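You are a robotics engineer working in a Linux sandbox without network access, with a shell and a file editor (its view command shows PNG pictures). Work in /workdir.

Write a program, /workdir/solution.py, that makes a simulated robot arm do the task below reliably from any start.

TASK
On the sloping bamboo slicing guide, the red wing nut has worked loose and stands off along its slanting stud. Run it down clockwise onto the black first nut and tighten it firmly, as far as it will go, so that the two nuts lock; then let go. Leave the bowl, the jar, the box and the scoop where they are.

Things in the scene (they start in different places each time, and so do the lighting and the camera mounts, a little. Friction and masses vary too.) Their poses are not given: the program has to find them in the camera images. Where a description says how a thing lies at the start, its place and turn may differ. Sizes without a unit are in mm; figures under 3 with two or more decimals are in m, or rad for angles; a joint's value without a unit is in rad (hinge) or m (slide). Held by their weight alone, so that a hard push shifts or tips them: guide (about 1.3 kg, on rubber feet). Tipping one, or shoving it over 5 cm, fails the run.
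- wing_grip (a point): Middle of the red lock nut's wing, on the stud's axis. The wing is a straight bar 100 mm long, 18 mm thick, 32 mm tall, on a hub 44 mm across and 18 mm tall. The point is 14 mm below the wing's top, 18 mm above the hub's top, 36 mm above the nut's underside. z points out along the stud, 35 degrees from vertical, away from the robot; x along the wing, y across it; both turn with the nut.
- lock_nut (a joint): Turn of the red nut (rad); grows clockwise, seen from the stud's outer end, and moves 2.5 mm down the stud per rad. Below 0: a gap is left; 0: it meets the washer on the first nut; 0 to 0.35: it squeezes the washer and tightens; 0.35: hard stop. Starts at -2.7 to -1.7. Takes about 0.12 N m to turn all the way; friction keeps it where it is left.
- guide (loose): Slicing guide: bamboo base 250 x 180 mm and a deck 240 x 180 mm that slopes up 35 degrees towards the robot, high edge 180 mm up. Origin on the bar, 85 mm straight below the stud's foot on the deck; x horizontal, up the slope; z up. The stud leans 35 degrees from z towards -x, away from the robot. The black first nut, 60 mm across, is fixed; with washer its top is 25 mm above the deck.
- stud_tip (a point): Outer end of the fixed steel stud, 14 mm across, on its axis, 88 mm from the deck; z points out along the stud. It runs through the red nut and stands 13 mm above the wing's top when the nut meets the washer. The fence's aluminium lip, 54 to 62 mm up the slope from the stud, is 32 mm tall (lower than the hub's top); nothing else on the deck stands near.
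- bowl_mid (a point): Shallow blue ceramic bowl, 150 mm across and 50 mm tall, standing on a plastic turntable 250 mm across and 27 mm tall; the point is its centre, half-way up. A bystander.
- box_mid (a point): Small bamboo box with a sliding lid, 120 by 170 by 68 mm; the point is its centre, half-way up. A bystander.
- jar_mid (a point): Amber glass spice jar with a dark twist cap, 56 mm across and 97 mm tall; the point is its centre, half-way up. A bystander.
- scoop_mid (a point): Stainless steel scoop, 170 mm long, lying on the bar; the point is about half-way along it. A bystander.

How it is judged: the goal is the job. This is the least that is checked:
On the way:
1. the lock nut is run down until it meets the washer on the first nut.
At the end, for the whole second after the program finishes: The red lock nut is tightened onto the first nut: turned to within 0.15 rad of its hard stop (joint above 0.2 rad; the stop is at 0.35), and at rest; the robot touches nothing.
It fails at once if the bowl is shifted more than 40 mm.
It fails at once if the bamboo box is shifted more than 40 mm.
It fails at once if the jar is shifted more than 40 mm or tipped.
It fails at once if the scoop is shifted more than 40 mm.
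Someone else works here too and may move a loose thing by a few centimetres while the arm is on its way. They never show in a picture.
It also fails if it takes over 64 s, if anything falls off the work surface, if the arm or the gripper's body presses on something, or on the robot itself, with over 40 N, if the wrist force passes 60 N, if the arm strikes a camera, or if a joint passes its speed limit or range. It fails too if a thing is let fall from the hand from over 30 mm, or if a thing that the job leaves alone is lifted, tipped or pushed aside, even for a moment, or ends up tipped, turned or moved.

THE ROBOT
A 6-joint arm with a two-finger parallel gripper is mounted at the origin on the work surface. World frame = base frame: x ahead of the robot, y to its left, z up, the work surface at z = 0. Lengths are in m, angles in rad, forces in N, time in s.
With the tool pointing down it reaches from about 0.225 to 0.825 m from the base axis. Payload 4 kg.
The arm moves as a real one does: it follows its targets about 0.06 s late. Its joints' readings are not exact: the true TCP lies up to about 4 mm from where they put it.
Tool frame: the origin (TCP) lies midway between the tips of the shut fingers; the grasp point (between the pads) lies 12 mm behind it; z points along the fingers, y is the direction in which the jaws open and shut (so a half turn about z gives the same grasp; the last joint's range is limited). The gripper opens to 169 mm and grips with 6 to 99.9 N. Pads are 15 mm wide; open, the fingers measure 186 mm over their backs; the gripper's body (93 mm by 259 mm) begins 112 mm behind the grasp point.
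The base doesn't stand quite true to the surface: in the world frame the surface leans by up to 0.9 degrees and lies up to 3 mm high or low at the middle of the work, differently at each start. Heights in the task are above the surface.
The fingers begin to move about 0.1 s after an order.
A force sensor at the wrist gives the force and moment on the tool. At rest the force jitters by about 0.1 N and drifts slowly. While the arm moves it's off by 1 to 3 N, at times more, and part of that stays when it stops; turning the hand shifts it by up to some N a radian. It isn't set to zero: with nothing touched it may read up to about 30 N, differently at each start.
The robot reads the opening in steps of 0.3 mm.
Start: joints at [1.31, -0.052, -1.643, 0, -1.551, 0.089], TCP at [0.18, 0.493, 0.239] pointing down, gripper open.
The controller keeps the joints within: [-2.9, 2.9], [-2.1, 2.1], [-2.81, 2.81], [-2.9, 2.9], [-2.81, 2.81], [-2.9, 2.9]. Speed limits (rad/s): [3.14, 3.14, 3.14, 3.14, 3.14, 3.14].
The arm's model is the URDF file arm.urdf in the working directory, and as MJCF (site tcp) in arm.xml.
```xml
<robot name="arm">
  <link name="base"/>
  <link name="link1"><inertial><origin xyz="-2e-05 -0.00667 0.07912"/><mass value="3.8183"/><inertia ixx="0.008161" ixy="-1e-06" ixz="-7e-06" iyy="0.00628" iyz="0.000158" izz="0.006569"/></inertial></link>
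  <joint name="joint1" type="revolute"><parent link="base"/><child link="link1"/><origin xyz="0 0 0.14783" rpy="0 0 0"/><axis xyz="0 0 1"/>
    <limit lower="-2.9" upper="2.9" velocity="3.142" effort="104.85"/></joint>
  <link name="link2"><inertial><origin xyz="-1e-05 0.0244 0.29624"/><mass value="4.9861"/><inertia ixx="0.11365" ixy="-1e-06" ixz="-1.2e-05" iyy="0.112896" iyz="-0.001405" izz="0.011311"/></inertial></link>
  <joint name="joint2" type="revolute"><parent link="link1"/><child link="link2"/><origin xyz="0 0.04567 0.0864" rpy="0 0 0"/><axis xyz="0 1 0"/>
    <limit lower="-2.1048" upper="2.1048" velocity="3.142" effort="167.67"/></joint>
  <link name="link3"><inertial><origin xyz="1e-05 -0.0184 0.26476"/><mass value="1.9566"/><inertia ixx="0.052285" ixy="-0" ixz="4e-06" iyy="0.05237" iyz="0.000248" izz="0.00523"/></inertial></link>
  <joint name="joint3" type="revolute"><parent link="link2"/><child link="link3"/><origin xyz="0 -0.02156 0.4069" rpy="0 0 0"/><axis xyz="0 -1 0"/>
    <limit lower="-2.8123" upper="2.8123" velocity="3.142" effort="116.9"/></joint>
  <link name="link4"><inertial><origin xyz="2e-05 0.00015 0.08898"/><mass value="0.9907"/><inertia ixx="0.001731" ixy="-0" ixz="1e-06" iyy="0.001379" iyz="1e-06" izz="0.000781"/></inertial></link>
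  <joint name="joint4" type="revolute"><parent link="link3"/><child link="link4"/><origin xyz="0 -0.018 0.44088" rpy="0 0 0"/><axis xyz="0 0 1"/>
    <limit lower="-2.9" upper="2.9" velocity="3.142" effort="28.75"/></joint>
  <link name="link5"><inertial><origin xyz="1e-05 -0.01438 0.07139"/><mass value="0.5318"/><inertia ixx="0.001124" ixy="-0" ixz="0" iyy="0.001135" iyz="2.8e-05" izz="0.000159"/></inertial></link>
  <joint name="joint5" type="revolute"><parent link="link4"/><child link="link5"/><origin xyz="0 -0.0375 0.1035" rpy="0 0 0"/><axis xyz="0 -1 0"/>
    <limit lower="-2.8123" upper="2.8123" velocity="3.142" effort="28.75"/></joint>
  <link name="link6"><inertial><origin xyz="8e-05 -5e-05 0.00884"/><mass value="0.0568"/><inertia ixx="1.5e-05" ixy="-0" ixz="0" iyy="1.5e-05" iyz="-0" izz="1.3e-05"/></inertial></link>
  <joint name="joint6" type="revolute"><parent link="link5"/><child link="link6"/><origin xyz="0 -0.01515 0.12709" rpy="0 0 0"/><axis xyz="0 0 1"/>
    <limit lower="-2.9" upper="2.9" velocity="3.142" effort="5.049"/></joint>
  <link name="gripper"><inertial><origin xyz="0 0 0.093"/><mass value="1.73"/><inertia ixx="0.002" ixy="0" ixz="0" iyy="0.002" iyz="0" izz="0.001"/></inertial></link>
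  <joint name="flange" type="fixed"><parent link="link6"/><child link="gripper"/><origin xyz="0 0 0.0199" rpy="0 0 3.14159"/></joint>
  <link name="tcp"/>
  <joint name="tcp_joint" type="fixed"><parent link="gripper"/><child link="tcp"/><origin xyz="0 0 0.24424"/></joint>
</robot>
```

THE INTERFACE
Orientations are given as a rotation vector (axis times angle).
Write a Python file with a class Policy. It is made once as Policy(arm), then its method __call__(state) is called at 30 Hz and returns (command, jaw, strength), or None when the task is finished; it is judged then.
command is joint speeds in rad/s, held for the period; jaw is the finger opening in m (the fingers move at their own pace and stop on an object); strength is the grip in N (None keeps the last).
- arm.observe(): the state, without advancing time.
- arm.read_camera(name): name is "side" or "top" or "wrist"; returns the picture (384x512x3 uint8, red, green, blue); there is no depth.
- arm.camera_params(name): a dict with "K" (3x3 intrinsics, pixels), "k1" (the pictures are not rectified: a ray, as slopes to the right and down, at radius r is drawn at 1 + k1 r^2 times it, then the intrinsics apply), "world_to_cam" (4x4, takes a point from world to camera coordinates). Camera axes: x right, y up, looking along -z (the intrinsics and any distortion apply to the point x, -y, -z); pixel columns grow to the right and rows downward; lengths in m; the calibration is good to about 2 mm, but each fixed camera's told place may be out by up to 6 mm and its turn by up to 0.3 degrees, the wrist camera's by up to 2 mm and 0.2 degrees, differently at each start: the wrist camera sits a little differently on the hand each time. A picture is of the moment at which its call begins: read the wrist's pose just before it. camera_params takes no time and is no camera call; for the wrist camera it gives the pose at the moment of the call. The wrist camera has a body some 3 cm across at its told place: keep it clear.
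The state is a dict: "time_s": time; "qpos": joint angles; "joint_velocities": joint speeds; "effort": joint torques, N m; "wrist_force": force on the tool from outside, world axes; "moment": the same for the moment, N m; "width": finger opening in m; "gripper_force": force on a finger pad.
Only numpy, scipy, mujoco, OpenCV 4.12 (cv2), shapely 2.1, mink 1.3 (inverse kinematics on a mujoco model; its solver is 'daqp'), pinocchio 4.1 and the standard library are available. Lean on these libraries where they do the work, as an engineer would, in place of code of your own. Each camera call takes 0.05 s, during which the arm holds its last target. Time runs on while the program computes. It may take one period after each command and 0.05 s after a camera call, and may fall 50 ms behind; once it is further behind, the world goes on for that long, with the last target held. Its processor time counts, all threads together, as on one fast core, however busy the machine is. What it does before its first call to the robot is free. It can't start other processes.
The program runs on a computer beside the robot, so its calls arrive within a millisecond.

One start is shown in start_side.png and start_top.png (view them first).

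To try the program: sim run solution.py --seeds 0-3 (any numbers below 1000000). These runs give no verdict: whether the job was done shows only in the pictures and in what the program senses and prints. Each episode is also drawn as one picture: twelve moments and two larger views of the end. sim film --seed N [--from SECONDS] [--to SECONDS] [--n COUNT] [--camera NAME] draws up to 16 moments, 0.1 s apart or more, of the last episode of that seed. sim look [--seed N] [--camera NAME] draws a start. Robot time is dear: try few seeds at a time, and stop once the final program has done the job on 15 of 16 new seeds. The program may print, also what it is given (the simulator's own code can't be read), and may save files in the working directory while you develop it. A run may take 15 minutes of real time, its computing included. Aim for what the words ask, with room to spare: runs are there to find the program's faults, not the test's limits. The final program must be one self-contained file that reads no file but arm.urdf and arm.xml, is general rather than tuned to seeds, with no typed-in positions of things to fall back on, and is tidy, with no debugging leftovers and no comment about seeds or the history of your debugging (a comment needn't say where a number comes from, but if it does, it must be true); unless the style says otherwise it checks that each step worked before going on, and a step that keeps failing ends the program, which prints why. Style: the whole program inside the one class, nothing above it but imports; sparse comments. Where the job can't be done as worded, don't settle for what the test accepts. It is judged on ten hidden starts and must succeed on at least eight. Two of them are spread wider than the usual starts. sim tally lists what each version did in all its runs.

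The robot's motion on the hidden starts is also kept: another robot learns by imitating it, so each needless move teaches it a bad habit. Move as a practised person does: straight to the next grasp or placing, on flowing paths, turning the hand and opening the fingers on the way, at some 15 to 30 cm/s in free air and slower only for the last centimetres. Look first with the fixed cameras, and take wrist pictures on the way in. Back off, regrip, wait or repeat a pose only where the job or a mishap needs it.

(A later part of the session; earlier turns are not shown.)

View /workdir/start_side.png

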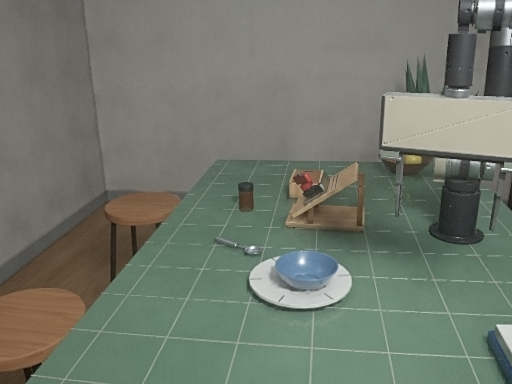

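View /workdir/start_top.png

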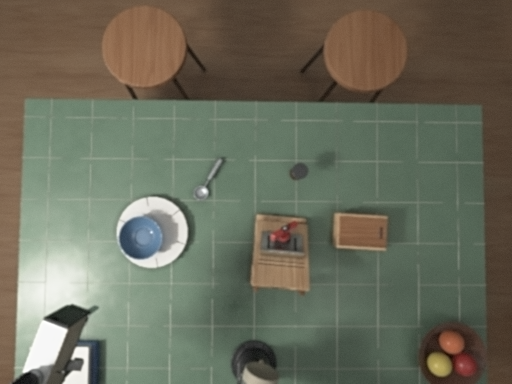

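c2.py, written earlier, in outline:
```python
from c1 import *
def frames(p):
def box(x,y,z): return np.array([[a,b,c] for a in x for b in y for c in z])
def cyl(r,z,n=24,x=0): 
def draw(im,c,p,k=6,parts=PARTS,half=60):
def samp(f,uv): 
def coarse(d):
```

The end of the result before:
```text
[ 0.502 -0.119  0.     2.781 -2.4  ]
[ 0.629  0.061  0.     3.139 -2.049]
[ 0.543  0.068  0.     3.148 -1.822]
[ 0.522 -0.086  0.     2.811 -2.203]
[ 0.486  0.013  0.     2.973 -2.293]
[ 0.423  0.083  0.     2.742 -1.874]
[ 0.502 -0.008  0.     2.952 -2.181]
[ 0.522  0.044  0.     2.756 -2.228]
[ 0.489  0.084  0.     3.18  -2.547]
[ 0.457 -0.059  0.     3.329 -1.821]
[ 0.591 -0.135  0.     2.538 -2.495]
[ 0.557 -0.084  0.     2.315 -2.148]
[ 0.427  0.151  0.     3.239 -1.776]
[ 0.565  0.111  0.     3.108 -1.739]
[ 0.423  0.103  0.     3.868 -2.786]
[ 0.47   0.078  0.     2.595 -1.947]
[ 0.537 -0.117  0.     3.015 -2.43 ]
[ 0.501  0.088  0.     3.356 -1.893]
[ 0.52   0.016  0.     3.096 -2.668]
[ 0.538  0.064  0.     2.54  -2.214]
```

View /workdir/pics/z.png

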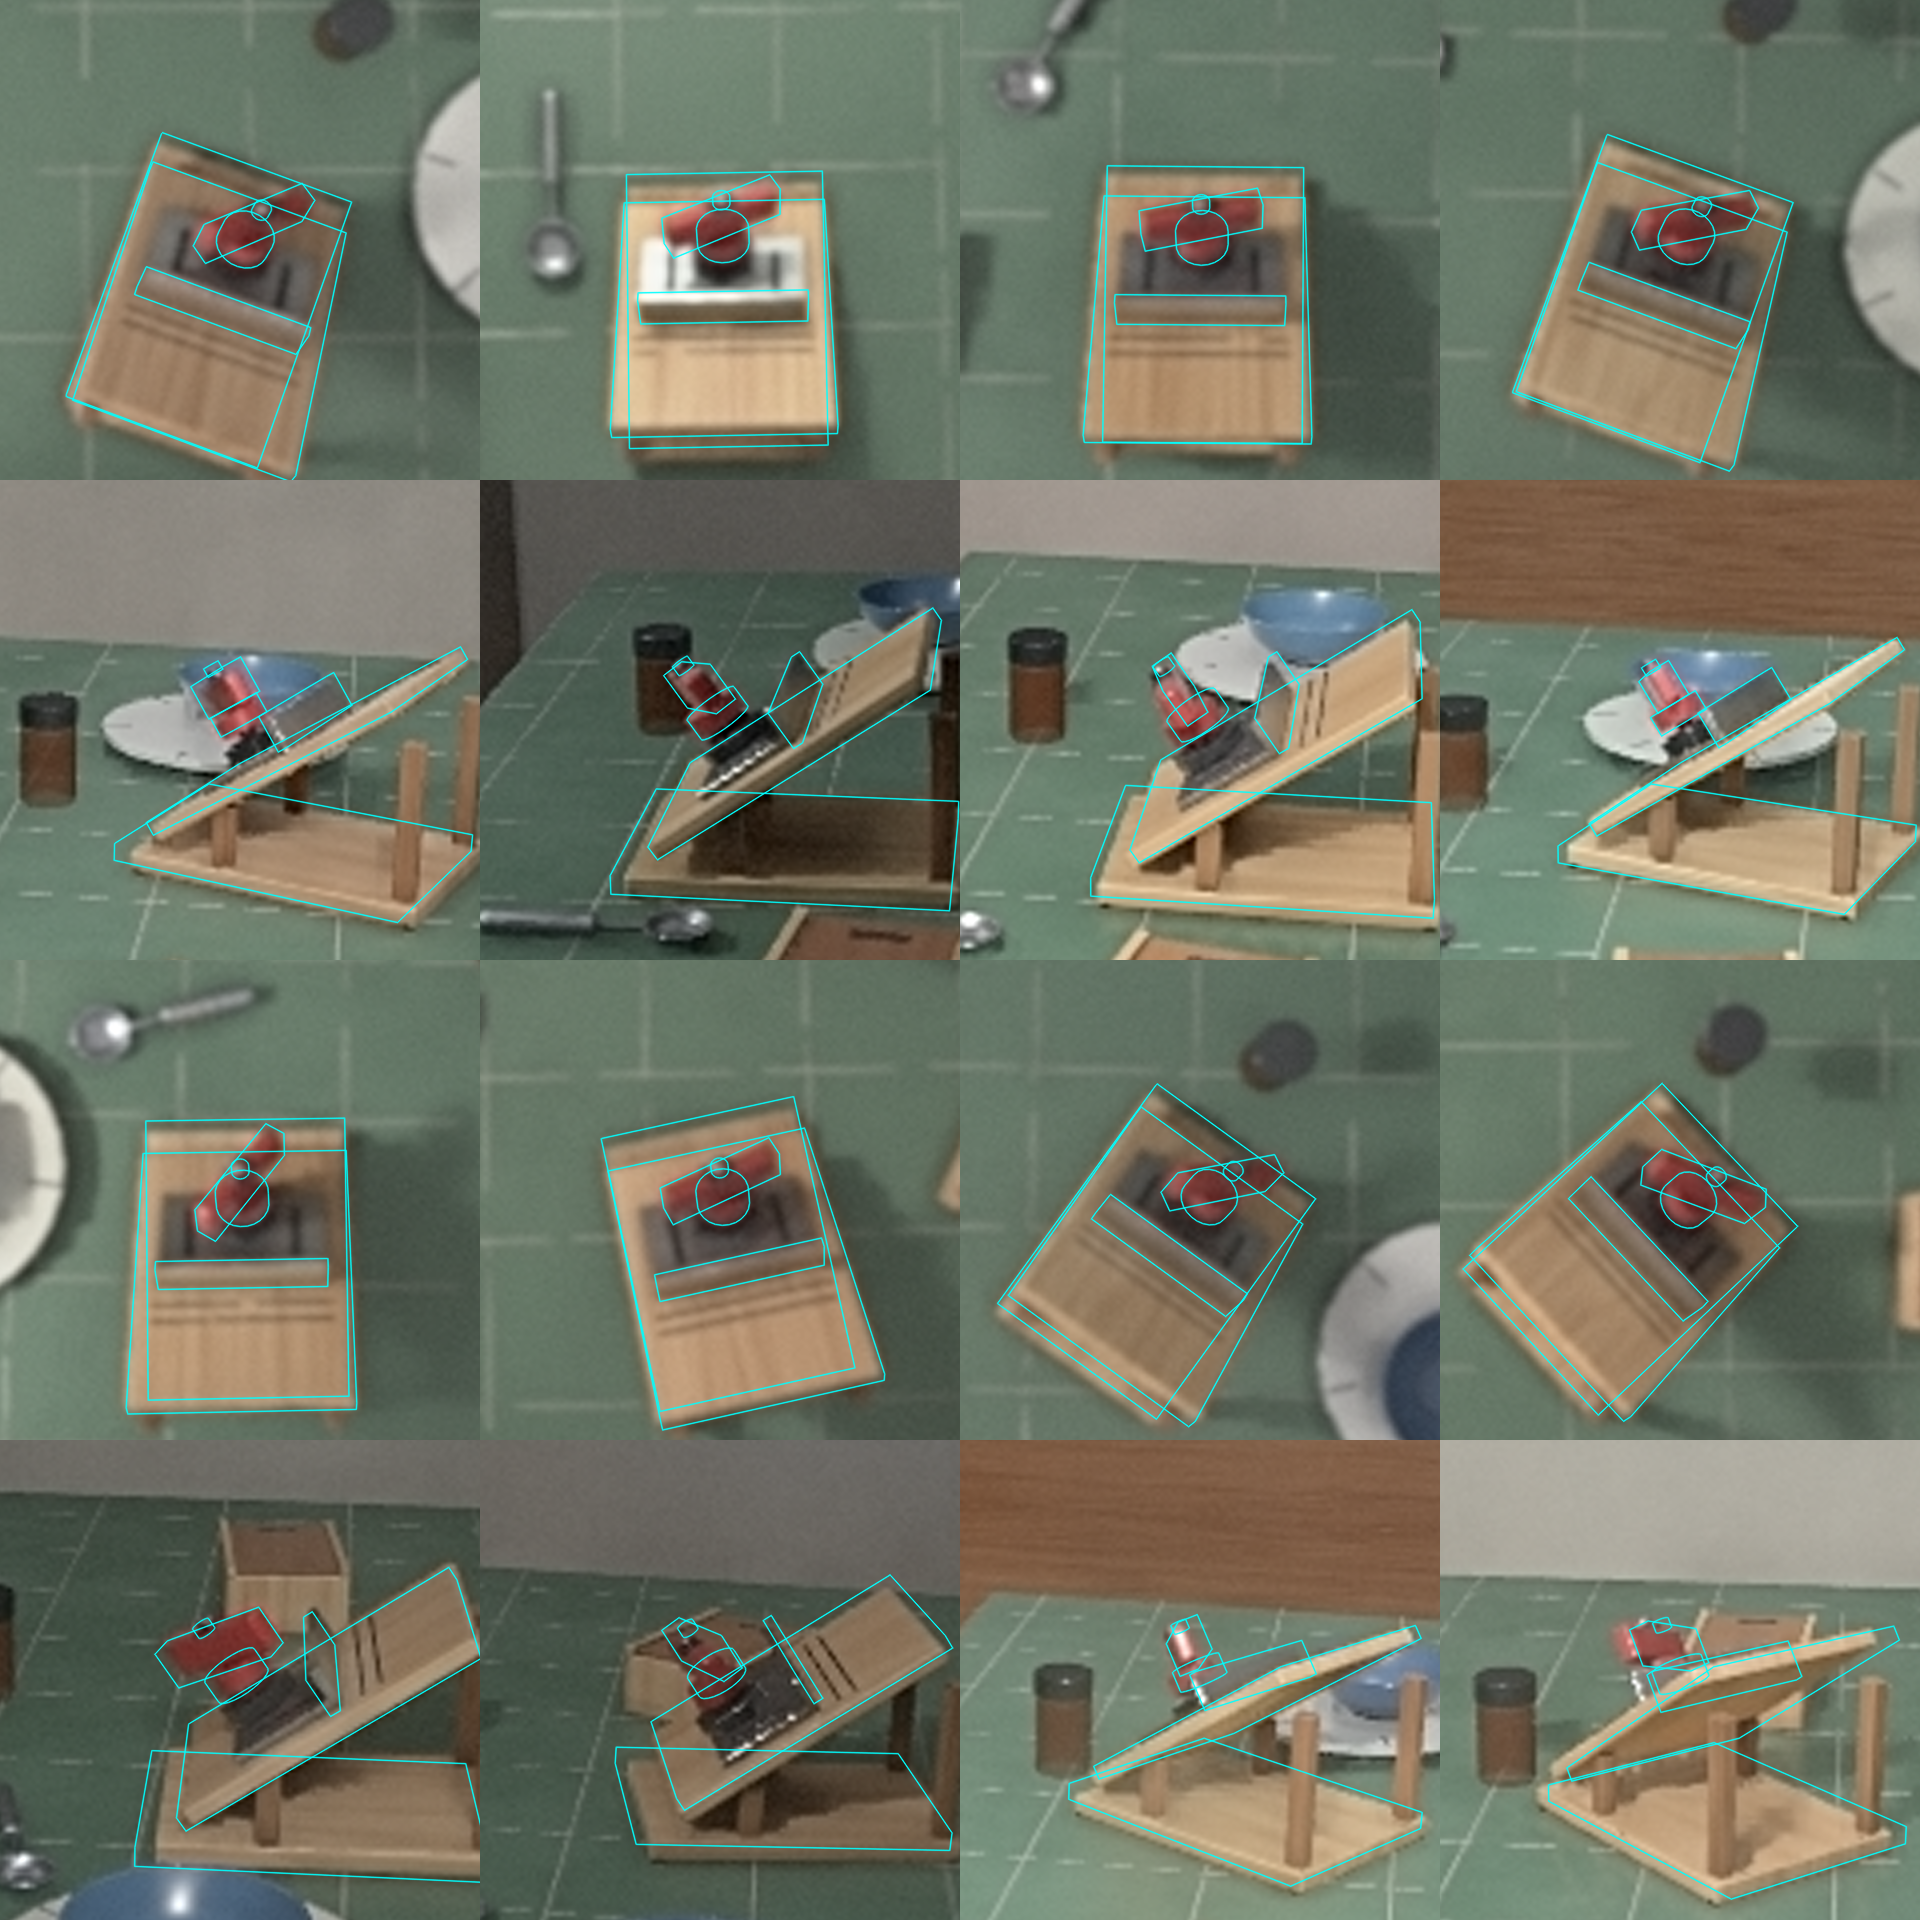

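```bash
cd /workdir; cat > k.py <<'E'
from c2 import *
import mujoco,mink
m=mujoco.MjModel.from_xml_path('arm.xml');cf=mink.Configuration(m);task=mink.FrameTask('tcp','site',1.,.5,lm_damping=1e-3)
def ik(P,R,q,n=30):
    cf.update(q);task.set_target(mink.SE3.from_rotation_and_translation(mink.SO3.from_matrix(R),P))
    for _ in range(n):
        cf.integrate_inplace(mink.solve_ik(cf,[task],1.,'daqp',1e-4,limits=[]),1.)
    return cf.q.copy(),np.linalg.norm(task.compute_error(cf))
def goal(p,back=0):
    F=frames(p);R=F['deck'][0];return F['nut'][1]+R[:,2]*(.036+back),R@np.diag([-1,1,-1])
if __name__=='__main__':
  np.set_printoptions(precision=2,suppress=True,linewidth=150)
  for p in [coarse(d) for d in D]+[np.array([x,0,0,np.pi+y,-2.2]) for x in(.33,.66,.7) for y in (0,.5,1)]:
    q0=np.array([0,.6,-1.2,0,-1.9,0]);t=time.time()
    q,e=ik(*goal(p),q0);t=time.time()-t;q2,e2=ik(*goal(p,.08),q)
    print(p,q,'%.4f %.4f'%(e,e2),q2[2].round(2),'j6 range',np.array([q[5]+p[4],q[5]+.35]),round(t/30,5))
E
python k.py
cat > probe2.py <<'E'
import sys,os;sys.path.insert(0,'/workdir')
from k import *
class Policy:
    def __init__(s, arm): s.arm=arm;s.g=s.run();s.log=[];s.pics=[]
    def __call__(s, st):
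        s.st=st;r=next(s.g,None);s.log.append((st,s.q.copy()));return r
    def mv(s,q,T):
        q0=s.q.copy();n=int(T*30)
        for i in range(1,n+1):
            t=i/n;qn=q0+(q-q0)*(10*t**3-15*t**4+6*t**5);v=(qn-s.q)*30;s.q=qn;yield v,.06,20
            if i==n//2: s.pic()
        for i in range(6): yield np.zeros(6),.06,20
        s.pic()
    def pic(s):
        st=s.arm.observe();c=s.arm.camera_params('wrist');s.pics.append((st,c,s.arm.read_camera('wrist')))
    def run(s):
        s.q=s.st['qpos'].copy();d={}
        for c in ('top','side'): d[c+'_p']=s.arm.camera_params(c); d[c]=s.arm.read_camera(c)
        p=coarse(d);q=np.array([0,.6,-1.2,0,-1.9,0])
        for b,roll,T in((.15,0,3.5),(.1,p[4]+np.pi,1),(.1,p[4],2.5),(.05,p[4],1)):
            q,e=ik(*goal(p,b),q);qq=q.copy();qq[5]=np.clip(qq[5]+roll,-2.8,2.8);yield from s.mv(qq,T)
        pickle.dump((d,p,s.pics,s.log),open('data/w_%.3f.pkl'%p[0],'wb'));print(p)
E
sim run probe2.py --seeds 0-1; ls data pics
```

```text
[ 0.5  -0.12  0.    2.78 -2.4 ] [-0.22  0.63 -1.11  0.09 -2.    0.16] 0.0000 0.0000 -0.82 j6 range [-2.24  0.51] 6e-05
[ 0.63  0.06  0.    3.14 -2.05] [ 0.12  1.02 -0.51  0.09 -2.21  0.15] 0.0000 0.0362 -0.19 j6 range [-1.9  0.5] 4e-05
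[ 0.54  0.07  0.    3.15 -1.82] [ 0.14  0.72 -0.99  0.09 -2.04  0.15] 0.0000 0.0000 -0.65 j6 range [-1.67  0.5 ] 4e-05
[ 0.52 -0.09  0.    2.81 -2.2 ] [-0.16  0.67 -1.07  0.11 -2.01  0.19] 0.0000 0.0000 -0.76 j6 range [-2.02  0.54] 5e-05
[ 0.49  0.01  0.    2.97 -2.29] [ 0.02  0.55 -1.23  0.12 -1.96  0.2 ] 0.0000 0.0000 -0.97 j6 range [-2.09  0.55] 5e-05
[ 0.42  0.08  0.    2.74 -1.87] [ 0.04  0.36 -1.48  0.26 -1.86  0.44] 0.0000 0.0000 -1.27 j6 range [-1.43  0.79] 4e-05
[ 0.5  -0.01  0.    2.95 -2.18] [-0.02  0.6  -1.17  0.11 -1.98  0.19] 0.0000 0.0000 -0.89 j6 range [-1.99  0.54] 4e-05
[ 0.52  0.04  0.    2.76 -2.23] [-0.01  0.61 -1.14  0.23 -1.96  0.4 ] 0.0000 0.0000 -0.87 j6 range [-1.83  0.75] 4e-05
[ 0.49  0.08  0.    3.18 -2.55] [ 0.19  0.58 -1.19  0.09 -1.97  0.16] 0.0000 0.0000 -0.91 j6 range [-2.39  0.51] 6e-05
[ 0.46 -0.06  0.    3.33 -1.82] [ 0.05  0.48 -1.36 -0.08 -1.91 -0.14] 0.0000 0.0000 -1.12 j6 range [-1.96  0.21] 4e-05
[ 0.59 -0.14  0.    2.54 -2.5 ] [-0.29  0.87 -0.75  0.21 -2.1   0.37] 0.0000 0.0000 -0.21 j6 range [-2.12  0.72] 4e-05
[ 0.56 -0.08  0.    2.32 -2.15] [-0.31  0.66 -1.06  0.31 -1.95  0.56] 0.0000 0.0000 -0.78 j6 range [-1.59  0.91] 4e-05
[ 0.43  0.15  0.    3.24 -1.78] [ 0.32  0.46 -1.35  0.13 -1.92  0.23] 0.0000 0.0000 -1.11 j6 range [-1.55  0.58] 4e-05
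[ 0.57  0.11  0.    3.11 -1.74] [ 0.18  0.8  -0.87  0.14 -2.07  0.24] 0.0000 0.0000 -0.47 j6 range [-1.5   0.59] 4e-05
[ 0.42  0.1   0.    3.87 -2.79] [ 0.49  0.39 -1.47 -0.14 -1.87 -0.24] 0.0000 0.0000 -1.25 j6 range [-3.02  0.11] 4e-05
[ 0.47  0.08  0.    2.6  -1.95] [-0.02  0.43 -1.38  0.31 -1.86  0.53] 0.0000 0.0000 -1.16 j6 range [-1.41  0.88] 4e-05
[ 0.54 -0.12  0.    3.02 -2.43] [-0.13  0.73 -0.98 -0.   -2.04 -0.  ] 0.0000 0.0000 -0.63 j6 range [-2.43  0.35] 4e-05
[ 0.5   0.09  0.    3.36 -1.89] [ 0.25  0.62 -1.15  0.02 -1.99  0.04] 0.0000 0.0000 -0.87 j6 range [-1.86  0.39] 4e-05
[ 0.52  0.02  0.    3.1  -2.67] [ 0.06  0.65 -1.1   0.07 -2.    0.12] 0.0000 0.0000 -0.8 j6 range [-2.55  0.47] 4e-05
[ 0.54  0.06  0.    2.54 -2.21] [-0.05  0.59 -1.16  0.32 -1.91  0.57] 0.0000 0.0000 -0.91 j6 range [-1.64  0.92] 4e-05
[ 0.33  0.    0.    3.14 -2.2 ] [ 0.08  0.19 -1.71  0.05 -1.86  0.08] 0.0000 0.0000 -1.5 j6 range [-2.12  0.43] 4e-05
[ 0.33  0.    0.    3.64 -2.2 ] [ 0.3   0.14 -1.77 -0.12 -1.83 -0.19] 0.0000 0.0000 -1.57 j6 range [-2.39  0.16] 4e-05
[ 0.33  0.    0.    4.14 -2.2 ] [ 0.52  0.01 -1.92 -0.27 -1.76 -0.45] 0.0000 0.0000 -1.74 j6 range [-2.65 -0.1 ] 4e-05
[ 0.66  0.    0.    3.14 -2.2 ] [ 0.05  1.24 -0.15  0.04 -2.36  0.07] 0.0000 0.0598 -0.06 j6 range [-2.13  0.42] 4e-05
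[ 0.66  0.    0.    3.64 -2.2 ] [ 0.19  1.06 -0.49 -0.21 -2.17 -0.38] 0.0000 0.0378 -0.06 j6 range [-2.58 -0.03] 4e-05
[ 0.66  0.    0.    4.14 -2.2 ] [ 0.32  0.79 -0.93 -0.39 -1.9  -0.72] 0.0000 0.0000 -0.62 j6 range [-2.92 -0.37] 4e-05
[ 0.7   0.    0.    3.14 -2.2 ] [ 0.05  1.51  0.3   0.04 -2.54  0.07] 0.0459 1.2835 -0.1 j6 range [-2.13  0.42] 4e-05
[ 0.7   0.    0.    3.64 -2.2 ] [ 0.18  1.29 -0.11 -0.24 -2.32 -0.43] 0.0150 0.1477 -0.62 j6 range [-2.63 -0.08] 4e-05
[ 0.7   0.    0.    4.14 -2.2 ] [ 0.31  0.92 -0.72 -0.41 -1.96 -0.76] 0.0000 0.0000 -0.18 j6 range [-2.96 -0.41] 4e-05
seed 0: ran (10.6 s)
  peaks (forces smoothed over 0.04 s; joint_speed as a share of its limit): {'wrist_N': 13.74, 'joint_speed': 0.74}
  printed:
    [ 0.50236597 -0.11852819  0.          2.78078635 -2.39995023]
seed 1: stopped at 1.92 s: the arm or the gripper's body pressed on something with over 40 N (1.92 s)
  peaks (forces smoothed over 0.04 s; joint_speed as a share of its limit): {'wrist_N': 55.54, 'joint_speed': 0.66}
seed 0 drawn, picture: /workdir/pics/film_22_0.png
seed 1 drawn, picture: /workdir/pics/film_22_1.png
2 run
data:
p0_965.pkl
p10_2265.pkl
p11_2262.pkl
p12_2259.pkl
p13_2268.pkl
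p14_2767.pkl
p15_2770.pkl
p16_2773.pkl
p17_2776.pkl
p18_3275.pkl
p19_3278.pkl
p1_967.pkl
p2_1245.pkl
p3_1243.pkl
p4_1242.pkl
p5_1246.pkl
p6_1754.pkl
p7_1751.pkl
p8_1757.pkl
p9_1760.pkl
w_0.502.pkl

pics:
film_22_0.png
film_22_1.png
side.png
top.png
wrist.png
z.png
```

View /workdir/pics/film_22_1.png

```bash
cd /workdir; cat > w.py <<'E'
from c2 import *
d,p,pics,log=pickle.load(open('data/w_0.502.pkl','rb'))
ims=[cv2.resize(im[...,::-1],None,fx=1.25,fy=1.25) for st,c,im in pics]
cv2.imwrite('pics/z.png',np.vstack([np.hstack(ims[0:3]),np.hstack(ims[3:6]),np.hstack(ims[5:8])]))
cv2.imwrite('pics/z2.png',np.hstack([cv2.resize(pics[i][2][90:290,160:320,::-1],None,fx=4,fy=4,interpolation=cv2.INTER_CUBIC) for i in (3,5,7)]))
np.set_printoptions(precision=3,suppress=True,linewidth=200)
for i,(st,q) in enumerate(log):
    if 48<i<66 or i%10==0 : print(i,'%.3f'%st['time_s'],(q-st['qpos']),st['joint_velocities'][[0,1,5]],st['wrist_force'].round(1),st['moment'],round(st['width'],4))
E
python w.py; python -c "import matplotlib"
```

View /workdir/pics/z.png

View /workdir/pics/z2.png

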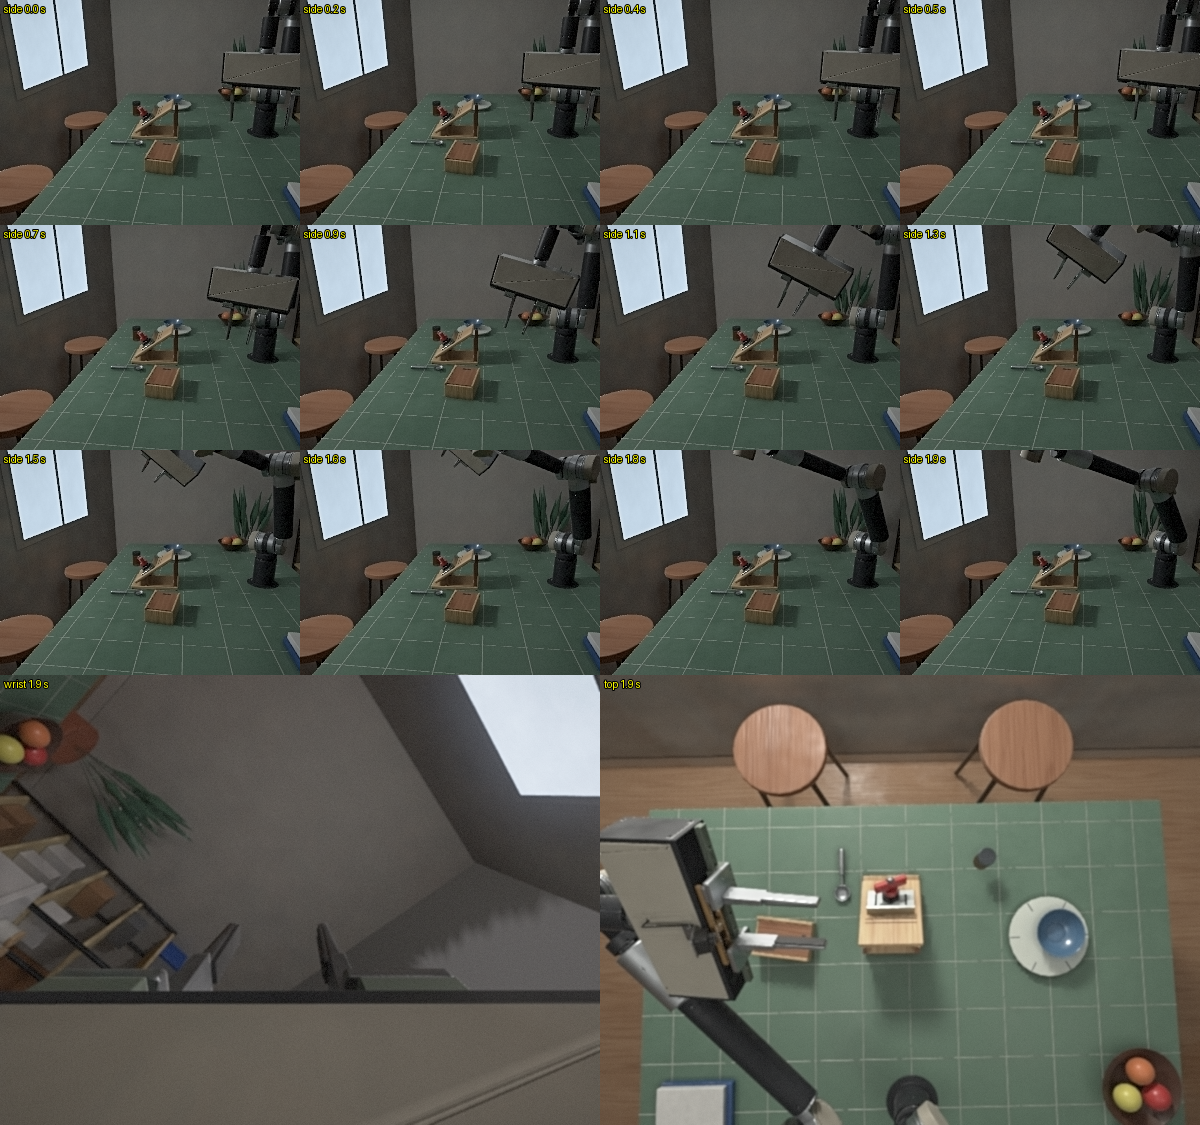

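```text
0 0.000 [-0.  0.  0.  0. -0.  0.] [ 0.001 -0.001  0.   ] [  6.9  13.4 -22.5] [ 0.326 -0.413 -0.146] 0.1691
10 0.433 [-0.011  0.007  0.007  0.002 -0.002  0.003] [-0.077  0.046 -0.028] [  6.3  13.2 -22.4] [ 0.327 -0.37  -0.137] 0.1209
20 0.767 [-0.027  0.017  0.018  0.007 -0.015  0.002] [-0.286  0.183  0.02 ] [  5.3  13.7 -21.7] [ 0.417 -0.38  -0.147] 0.0607
30 1.100 [-0.046  0.029  0.034  0.008 -0.025  0.003] [-0.514  0.332  0.033] [  6.5  13.8 -23.1] [ 0.494 -0.434 -0.142] 0.0599
40 1.433 [-0.062  0.039  0.047  0.009 -0.034  0.004] [-0.709  0.458  0.044] [  7.5  13.1 -23.3] [ 0.601 -0.596 -0.153] 0.0599
49 1.733 [-0.069  0.044  0.052  0.01  -0.038  0.005] [-0.808  0.519  0.051] [  9.   14.7 -23. ] [ 0.612 -0.873 -0.19 ] 0.0599
50 1.767 [-0.07   0.044  0.053  0.01  -0.039  0.005] [-0.815  0.527  0.053] [  7.6  15.5 -23.9] [ 0.597 -0.894 -0.191] 0.0599
51 1.800 [-0.07   0.044  0.053  0.01  -0.039  0.005] [-0.818  0.526  0.051] [  7.2  14.3 -23.4] [ 0.582 -0.928 -0.186] 0.0599
52 1.833 [-0.07   0.044  0.053  0.01  -0.039  0.005] [-0.822  0.531  0.052] [  8.2  14.  -23. ] [ 0.577 -0.952 -0.194] 0.0599
53 1.917 [-0.047  0.033  0.042  0.02  -0.031 -0.002] [-0.285  0.237 -0.154] [  9.1   7.1 -25. ] [-0.042 -1.094 -0.007] 0.0599
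54 1.950 [-0.063  0.041  0.049  0.009 -0.035  0.002] [-0.435  0.388 -0.192] [ -2.4  27.8 -23.5] [ 1.929  0.069 -0.722] 0.0599
55 1.983 [-0.071  0.044  0.051  0.005 -0.037  0.004] [-0.736  0.48  -0.003] [  3.6  20.7 -22.5] [ 1.263 -0.597 -0.468] 0.0599
56 2.017 [-0.071  0.045  0.052  0.007 -0.038  0.005] [-0.819  0.517  0.051] [  8.1  13.8 -22.7] [ 0.584 -1.015 -0.234] 0.0599
57 2.050 [-0.071  0.044  0.052  0.009 -0.038  0.005] [-0.824  0.53   0.052] [ 10.3  13.2 -22.7] [ 0.455 -1.118 -0.2  ] 0.0599
58 2.083 [-0.07   0.044  0.052  0.01  -0.038  0.005] [-0.824  0.529  0.055] [  8.4  12.9 -23.3] [ 0.462 -1.139 -0.211] 0.0599
59 2.117 [-0.069  0.044  0.052  0.01  -0.038  0.005] [-0.821  0.527  0.053] [  8.   12.5 -22.1] [ 0.436 -1.158 -0.21 ] 0.0599
60 2.150 [-0.068  0.043  0.051  0.01  -0.038  0.005] [-0.812  0.521  0.052] [  8.   13.6 -23.8] [ 0.423 -1.18  -0.209] 0.0599
61 2.183 [-0.067  0.042  0.05   0.01  -0.037  0.004] [-0.8    0.515  0.052] [  7.6  12.9 -23.9] [ 0.39  -1.221 -0.211] 0.0599
62 2.217 [-0.066  0.042  0.05   0.01  -0.037  0.004] [-0.793  0.51   0.049] [  7.5  11.6 -22.9] [ 0.361 -1.239 -0.207] 0.0599
63 2.250 [-0.065  0.041  0.049  0.01  -0.036  0.004] [-0.78   0.499  0.049] [  9.4  12.3 -22.3] [ 0.333 -1.249 -0.214] 0.0599
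64 2.283 [-0.064  0.04   0.048  0.01  -0.036  0.004] [-0.771  0.494  0.047] [  9.9  13.6 -22.8] [ 0.317 -1.278 -0.226] 0.0599
65 2.317 [-0.062  0.04   0.047  0.01  -0.035  0.004] [-0.759  0.486  0.05 ] [  8.2  13.7 -21.6] [ 0.274 -1.304 -0.214] 0.0599
70 2.483 [-0.055  0.035  0.042  0.009 -0.032  0.004] [-0.69   0.437  0.045] [  8.2  11.6 -23.8] [ 0.131 -1.377 -0.227] 0.0599
80 2.817 [-0.033  0.023  0.028  0.008 -0.022  0.001] [-0.472  0.302  0.029] [  8.5  11.4 -23.7] [-0.164 -1.422 -0.224] 0.0599
90 3.150 [-0.013  0.011  0.012  0.006 -0.01  -0.   ] [-0.221  0.148  0.01 ] [  8.   10.8 -24. ] [-0.349 -1.421 -0.216] 0.0599
100 3.483 [-0.003  0.002 -0.     0.004 -0.    -0.   ] [-0.04   0.028  0.002] [  7.6  11.6 -23.6] [-0.351 -1.427 -0.249] 0.0599
110 3.817 [-0.003  0.    -0.002  0.003  0.002 -0.   ] [0.017 0.    0.001] [  8.1  11.5 -23.6] [-0.338 -1.434 -0.261] 0.0599
120 4.200 [-0.001 -0.02  -0.038  0.001  0.021  0.076] [ 0.001 -0.145  0.757] [  8.7  10.9 -22.6] [-0.311 -1.444 -0.265] 0.0599
130 4.583 [ 0.002 -0.026 -0.049 -0.001  0.027  0.102] [ 0.007 -0.253  1.236] [  8.   10.6 -23.5] [-0.262 -1.4   -0.214] 0.0599
140 4.917 [ 0.001 -0.006 -0.008  0.001  0.006  0.002] [ 0.001 -0.034  0.127] [  7.2  10.7 -23.6] [-0.204 -1.379 -0.188] 0.0599
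150 5.300 [-0.    -0.001 -0.003  0.003  0.002 -0.005] [ 0.003 -0.005 -0.024] [  7.3  10.5 -23.5] [-0.195 -1.369 -0.18 ] 0.0599
160 5.633 [-0.     0.    -0.002  0.003  0.002 -0.062] [ 0.002  0.002 -0.634] [  6.9  10.9 -23.4] [-0.217 -1.365 -0.195] 0.0599
170 5.967 [-0.     0.    -0.002  0.003  0.002 -0.141] [ 0.001 -0.    -1.569] [  8.6  11.1 -22.5] [-0.283 -1.404 -0.238] 0.0599
180 6.300 [-0.     0.    -0.002  0.003  0.002 -0.192] [-0.001 -0.001 -2.229] [  7.   11.3 -23.3] [-0.36  -1.471 -0.321] 0.0599
190 6.683 [-0.     0.    -0.002  0.004  0.002 -0.192] [ 0.001 -0.001 -2.298] [  8.7  13.1 -22.2] [-0.336 -1.572 -0.407] 0.0599
200 7.017 [-0.     0.    -0.002  0.004  0.002 -0.136] [-0.    -0.001 -1.742] [  6.3  13.4 -21.8] [-0.237 -1.612 -0.417] 0.0599
210 7.350 [-0.     0.    -0.002  0.004  0.002 -0.057] [ 0.     0.001 -0.818] [  6.3  13.2 -21.3] [-0.14  -1.605 -0.383] 0.0599
220 7.683 [-0.     0.    -0.002  0.004  0.002 -0.001] [-0.002  0.001 -0.068] [  5.6  13.3 -21.7] [-0.098 -1.615 -0.384] 0.0599
230 8.067 [-0.    -0.001 -0.004  0.003  0.003  0.001] [ 0.002 -0.003  0.005] [  5.8  13.4 -21.6] [-0.103 -1.605 -0.383] 0.0599
240 8.400 [ 0.    -0.013 -0.032  0.003  0.019 -0.002] [ 0.007 -0.141 -0.012] [  5.8  12.9 -20.8] [-0.106 -1.599 -0.384] 0.0599
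250 8.783 [ 0.    -0.009 -0.024  0.003  0.014 -0.001] [ 0.006 -0.129 -0.012] [  6.3  13.3 -21.9] [-0.113 -1.594 -0.379] 0.0599
260 9.117 [-0.     0.    -0.002  0.004  0.002 -0.   ] [-0.002  0.001 -0.   ] [  5.4  12.8 -21.7] [-0.118 -1.603 -0.367] 0.0599
Traceback (most recent call last):
  File "<string>", line 1, in <module>
    import matplotlib
ModuleNotFoundError: No module named 'matplotlib'
```

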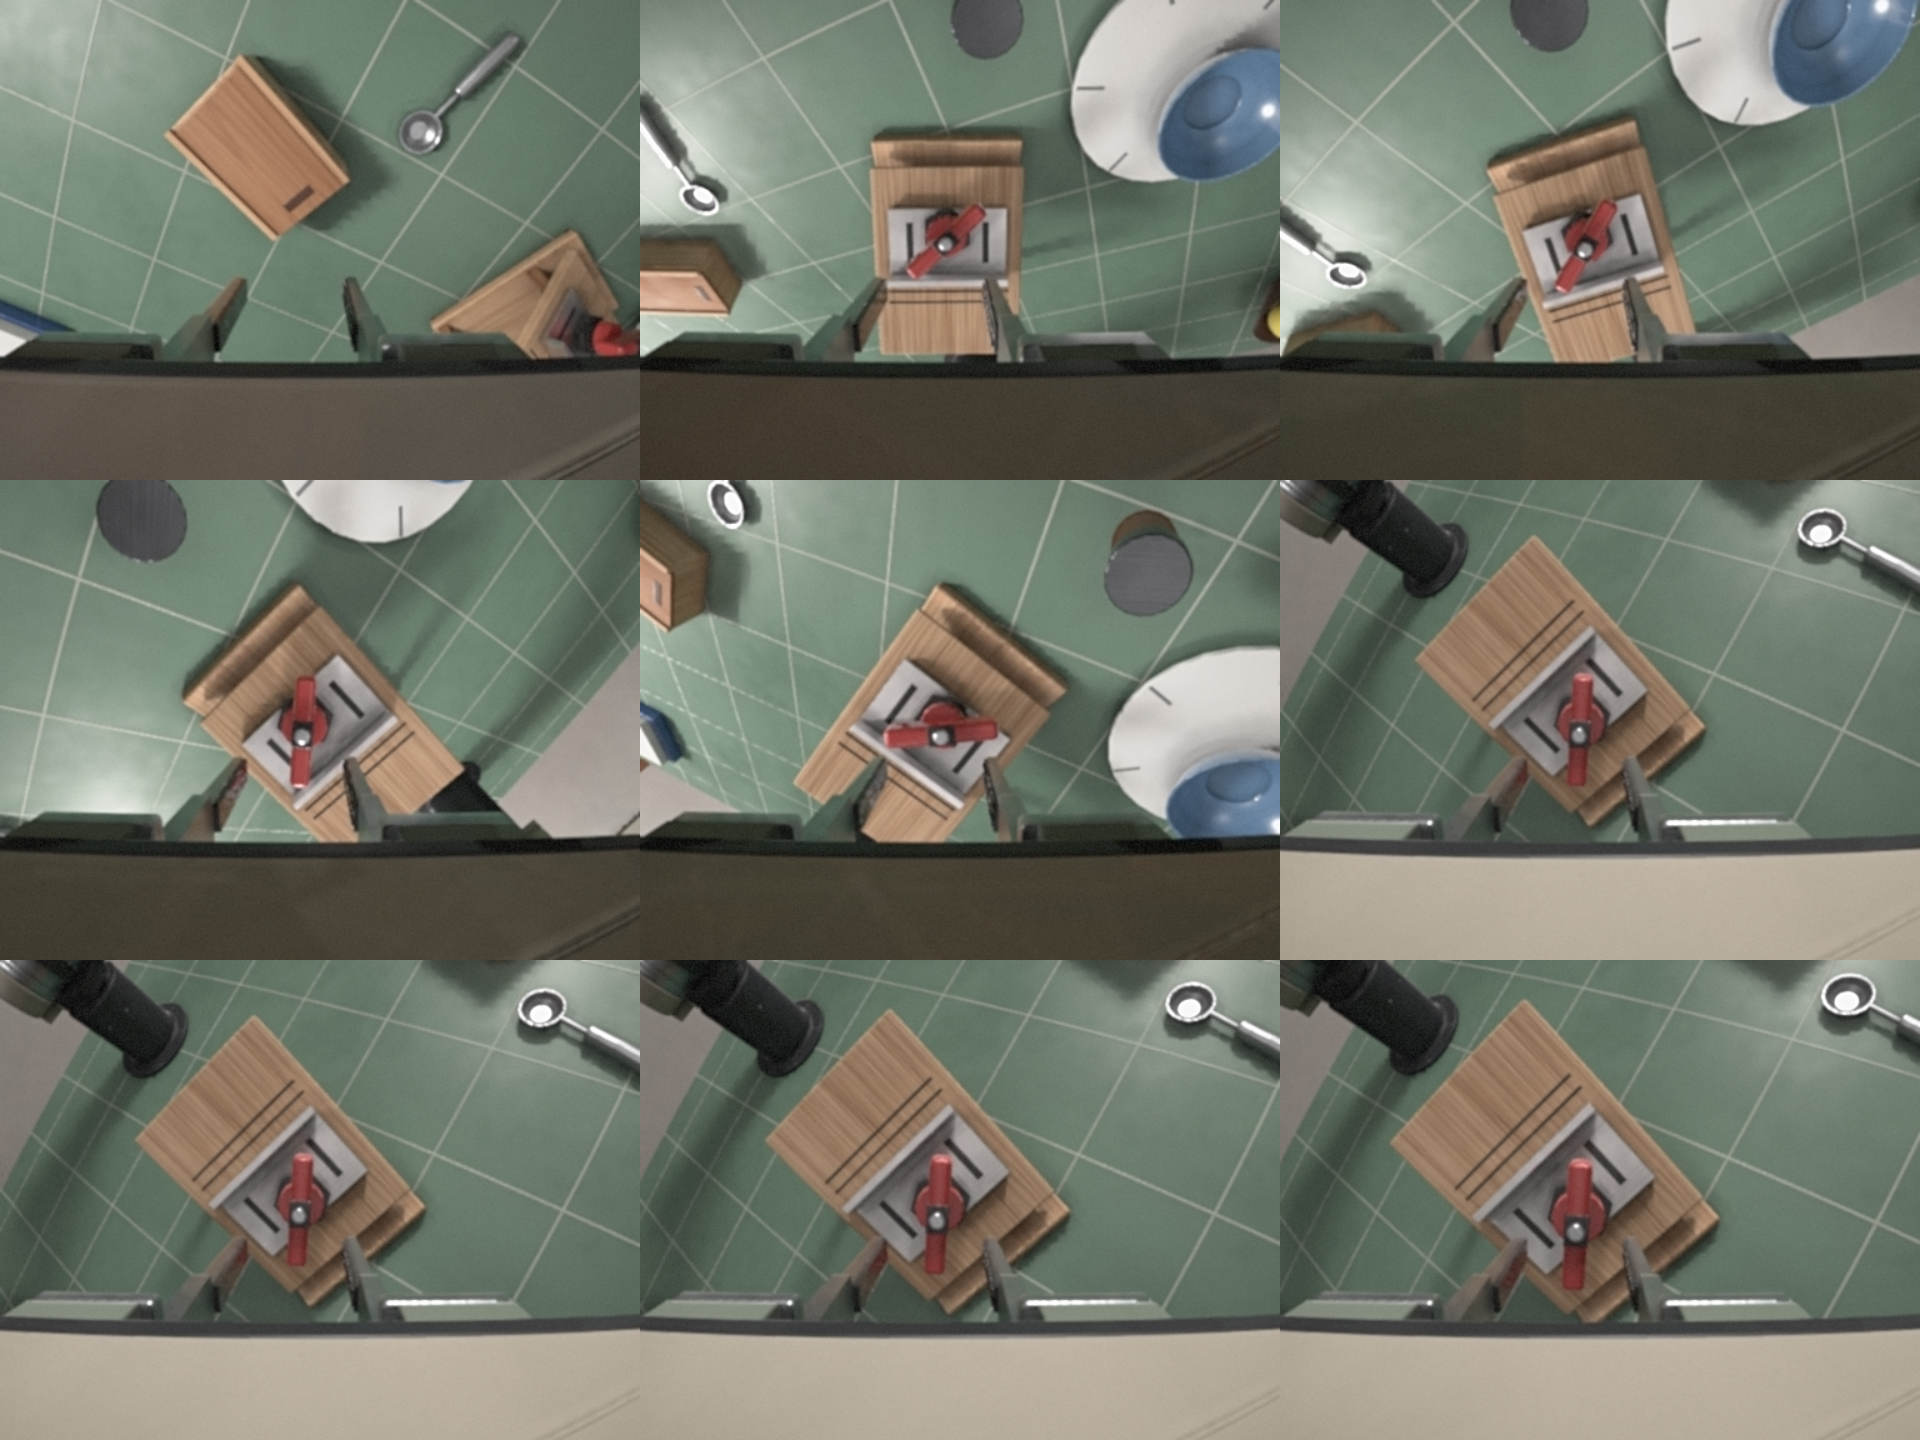

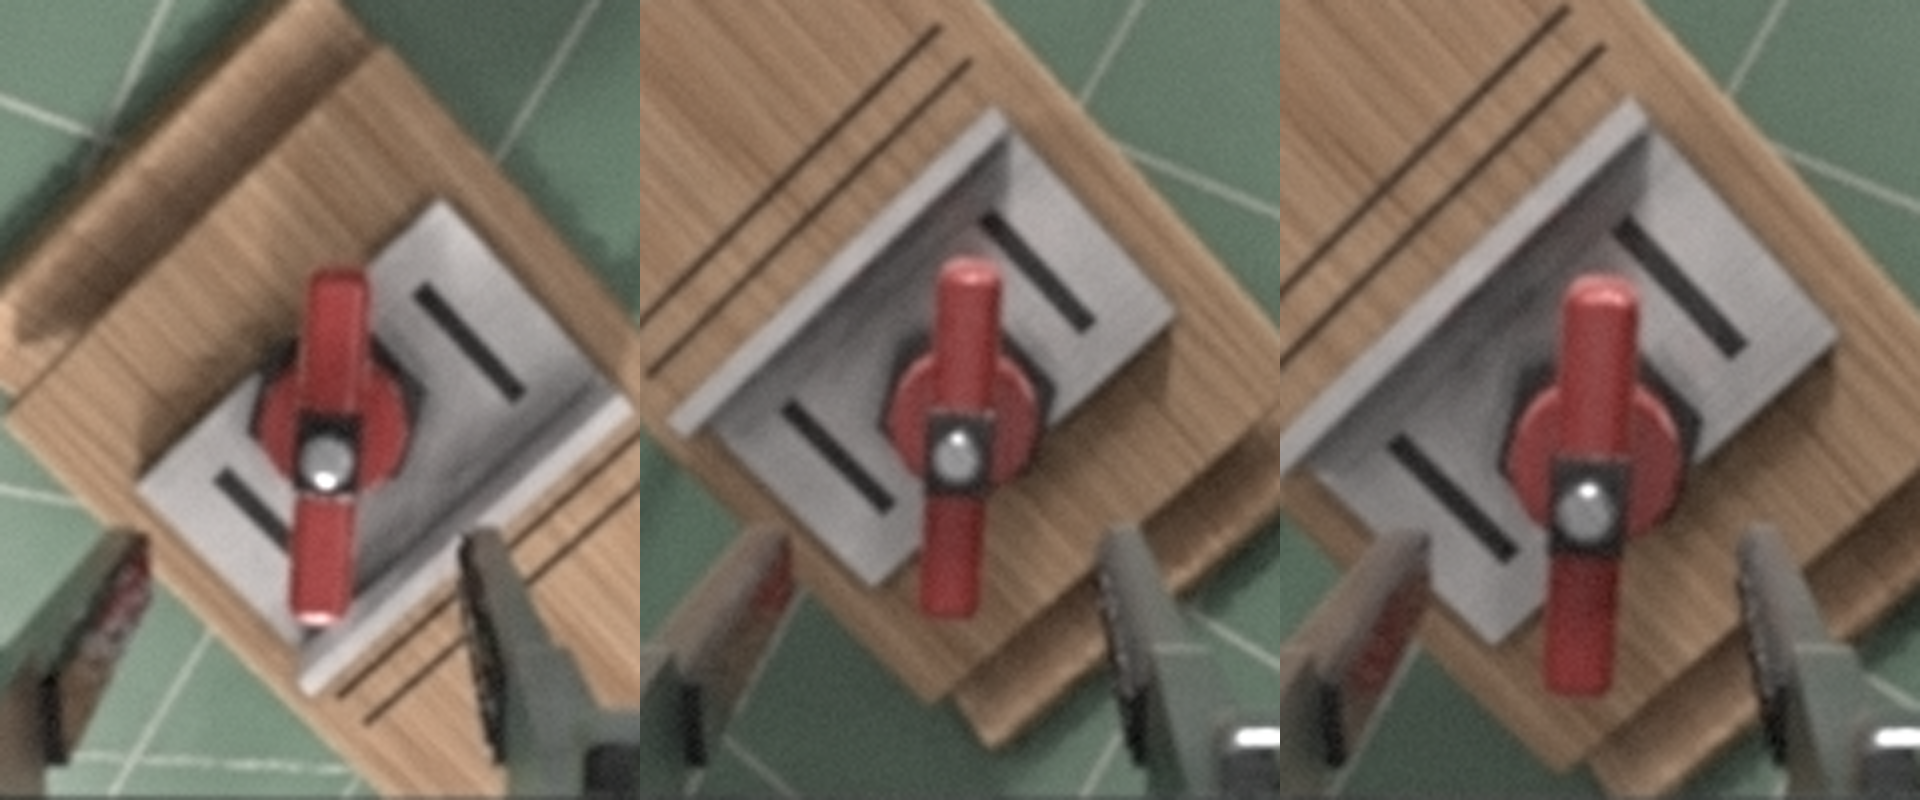

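```bash
cd /workdir; cat > t.py <<'E'
from k import *
np.set_printoptions(precision=3,suppress=True,linewidth=150)
d=D[1];p=coarse(d);q,e=ik(*goal(p,.15),np.array([0,.6,-1.2,0,-1.9,0]));q[5]=np.clip(q[5],-2.8,2.8);print(p,q,e)
q0=d['st']['qpos']
for T in(1.8,1.85,1.9):
    t=(T-.1-.06-.03)/3.5;print(q0+(q-q0)*(10*t**3-15*t**4+6*t**5))
E
python t.py; sim film --seed 0 --from 5.5 --to 9 --n 4 --camera side; sim film --seed 1 --from 1.6 --to 1.92 --n 4 --camera top; time sim look --seed 100 --camera top
```

```text
[ 0.629  0.061  0.     3.139 -2.049] [ 0.085  1.469  0.397 -3.925 -3.107 -2.8  ] 0.5804964843267304
[ 0.79   0.595 -0.777 -1.667 -2.214 -1.141]
[ 0.757  0.635 -0.722 -1.772 -2.255 -1.217]
[ 0.724  0.676 -0.668 -1.877 -2.297 -1.294]
picture: /workdir/pics/part_0_0.png
picture: /workdir/pics/part_1_1.png
picture: /workdir/pics/look_1.png

real	0m1.489s
user	0m0.028s
sys	0m0.000s
```

View /workdir/pics/part_0_0.png

View /workdir/pics/part_1_1.png

```bash
cd /workdir; mkdir -p looks; for s in $(seq 100 219); do f=$(sim look --seed $s --camera top | awk '{print $2}'); mv $f looks/$s.png; done; python -c "
import cv2;print(cv2.imread('looks/100.png').shape)"
```

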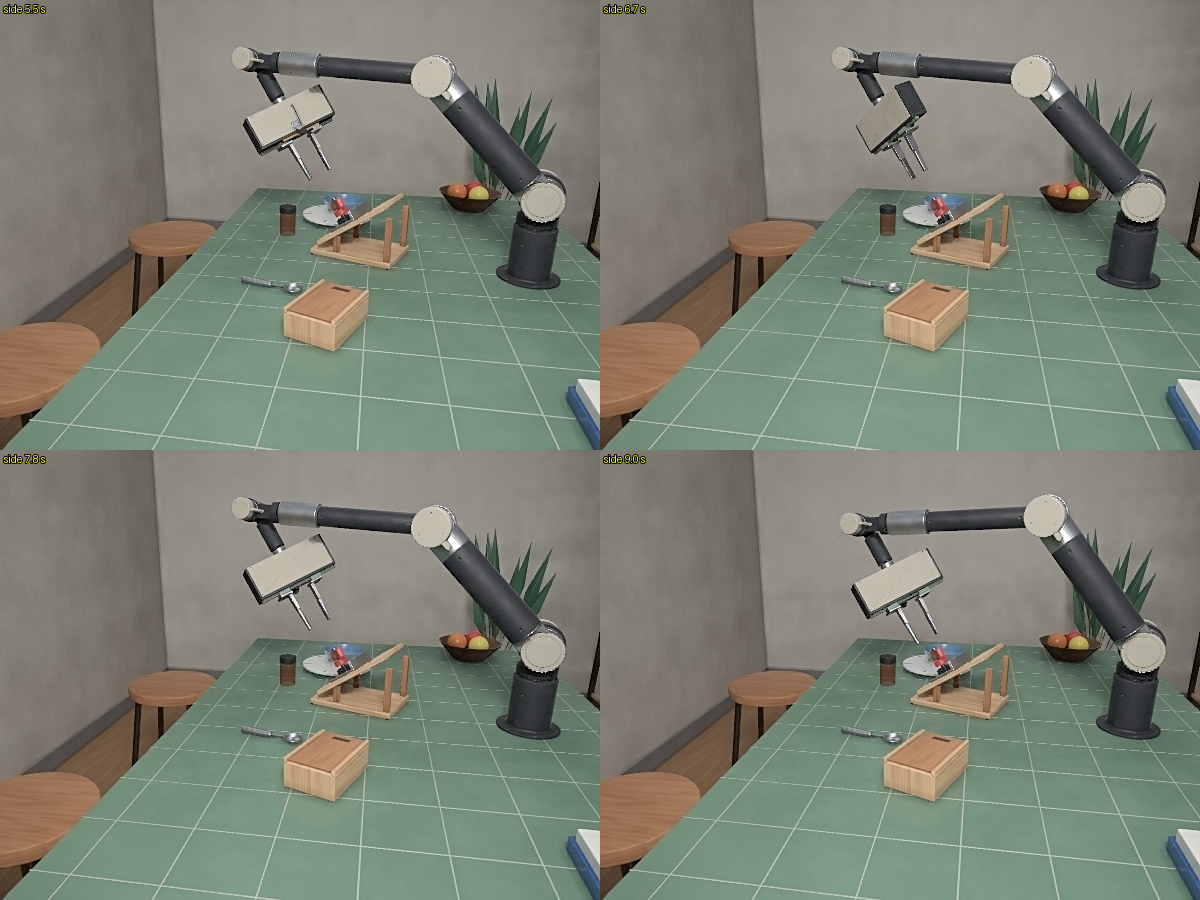

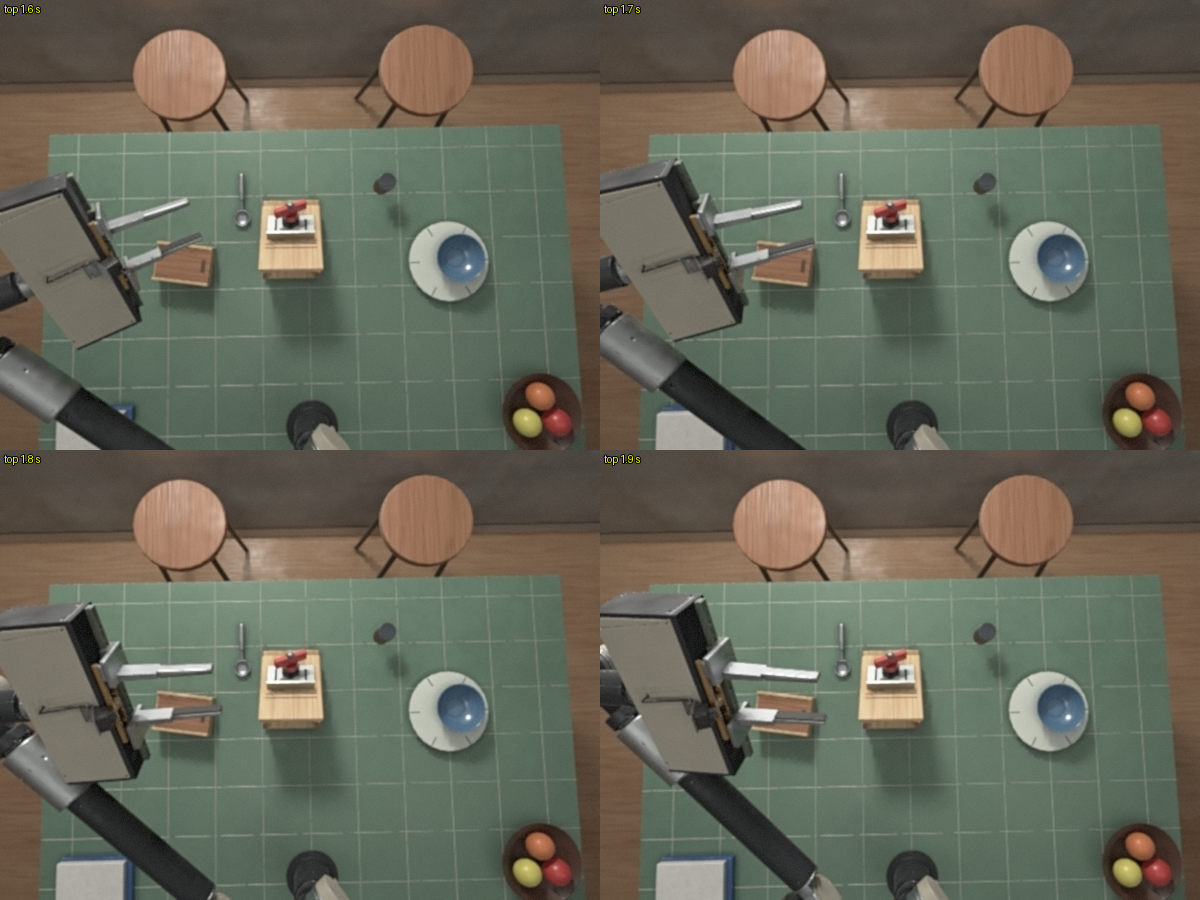

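```text
(384, 512, 3)
```

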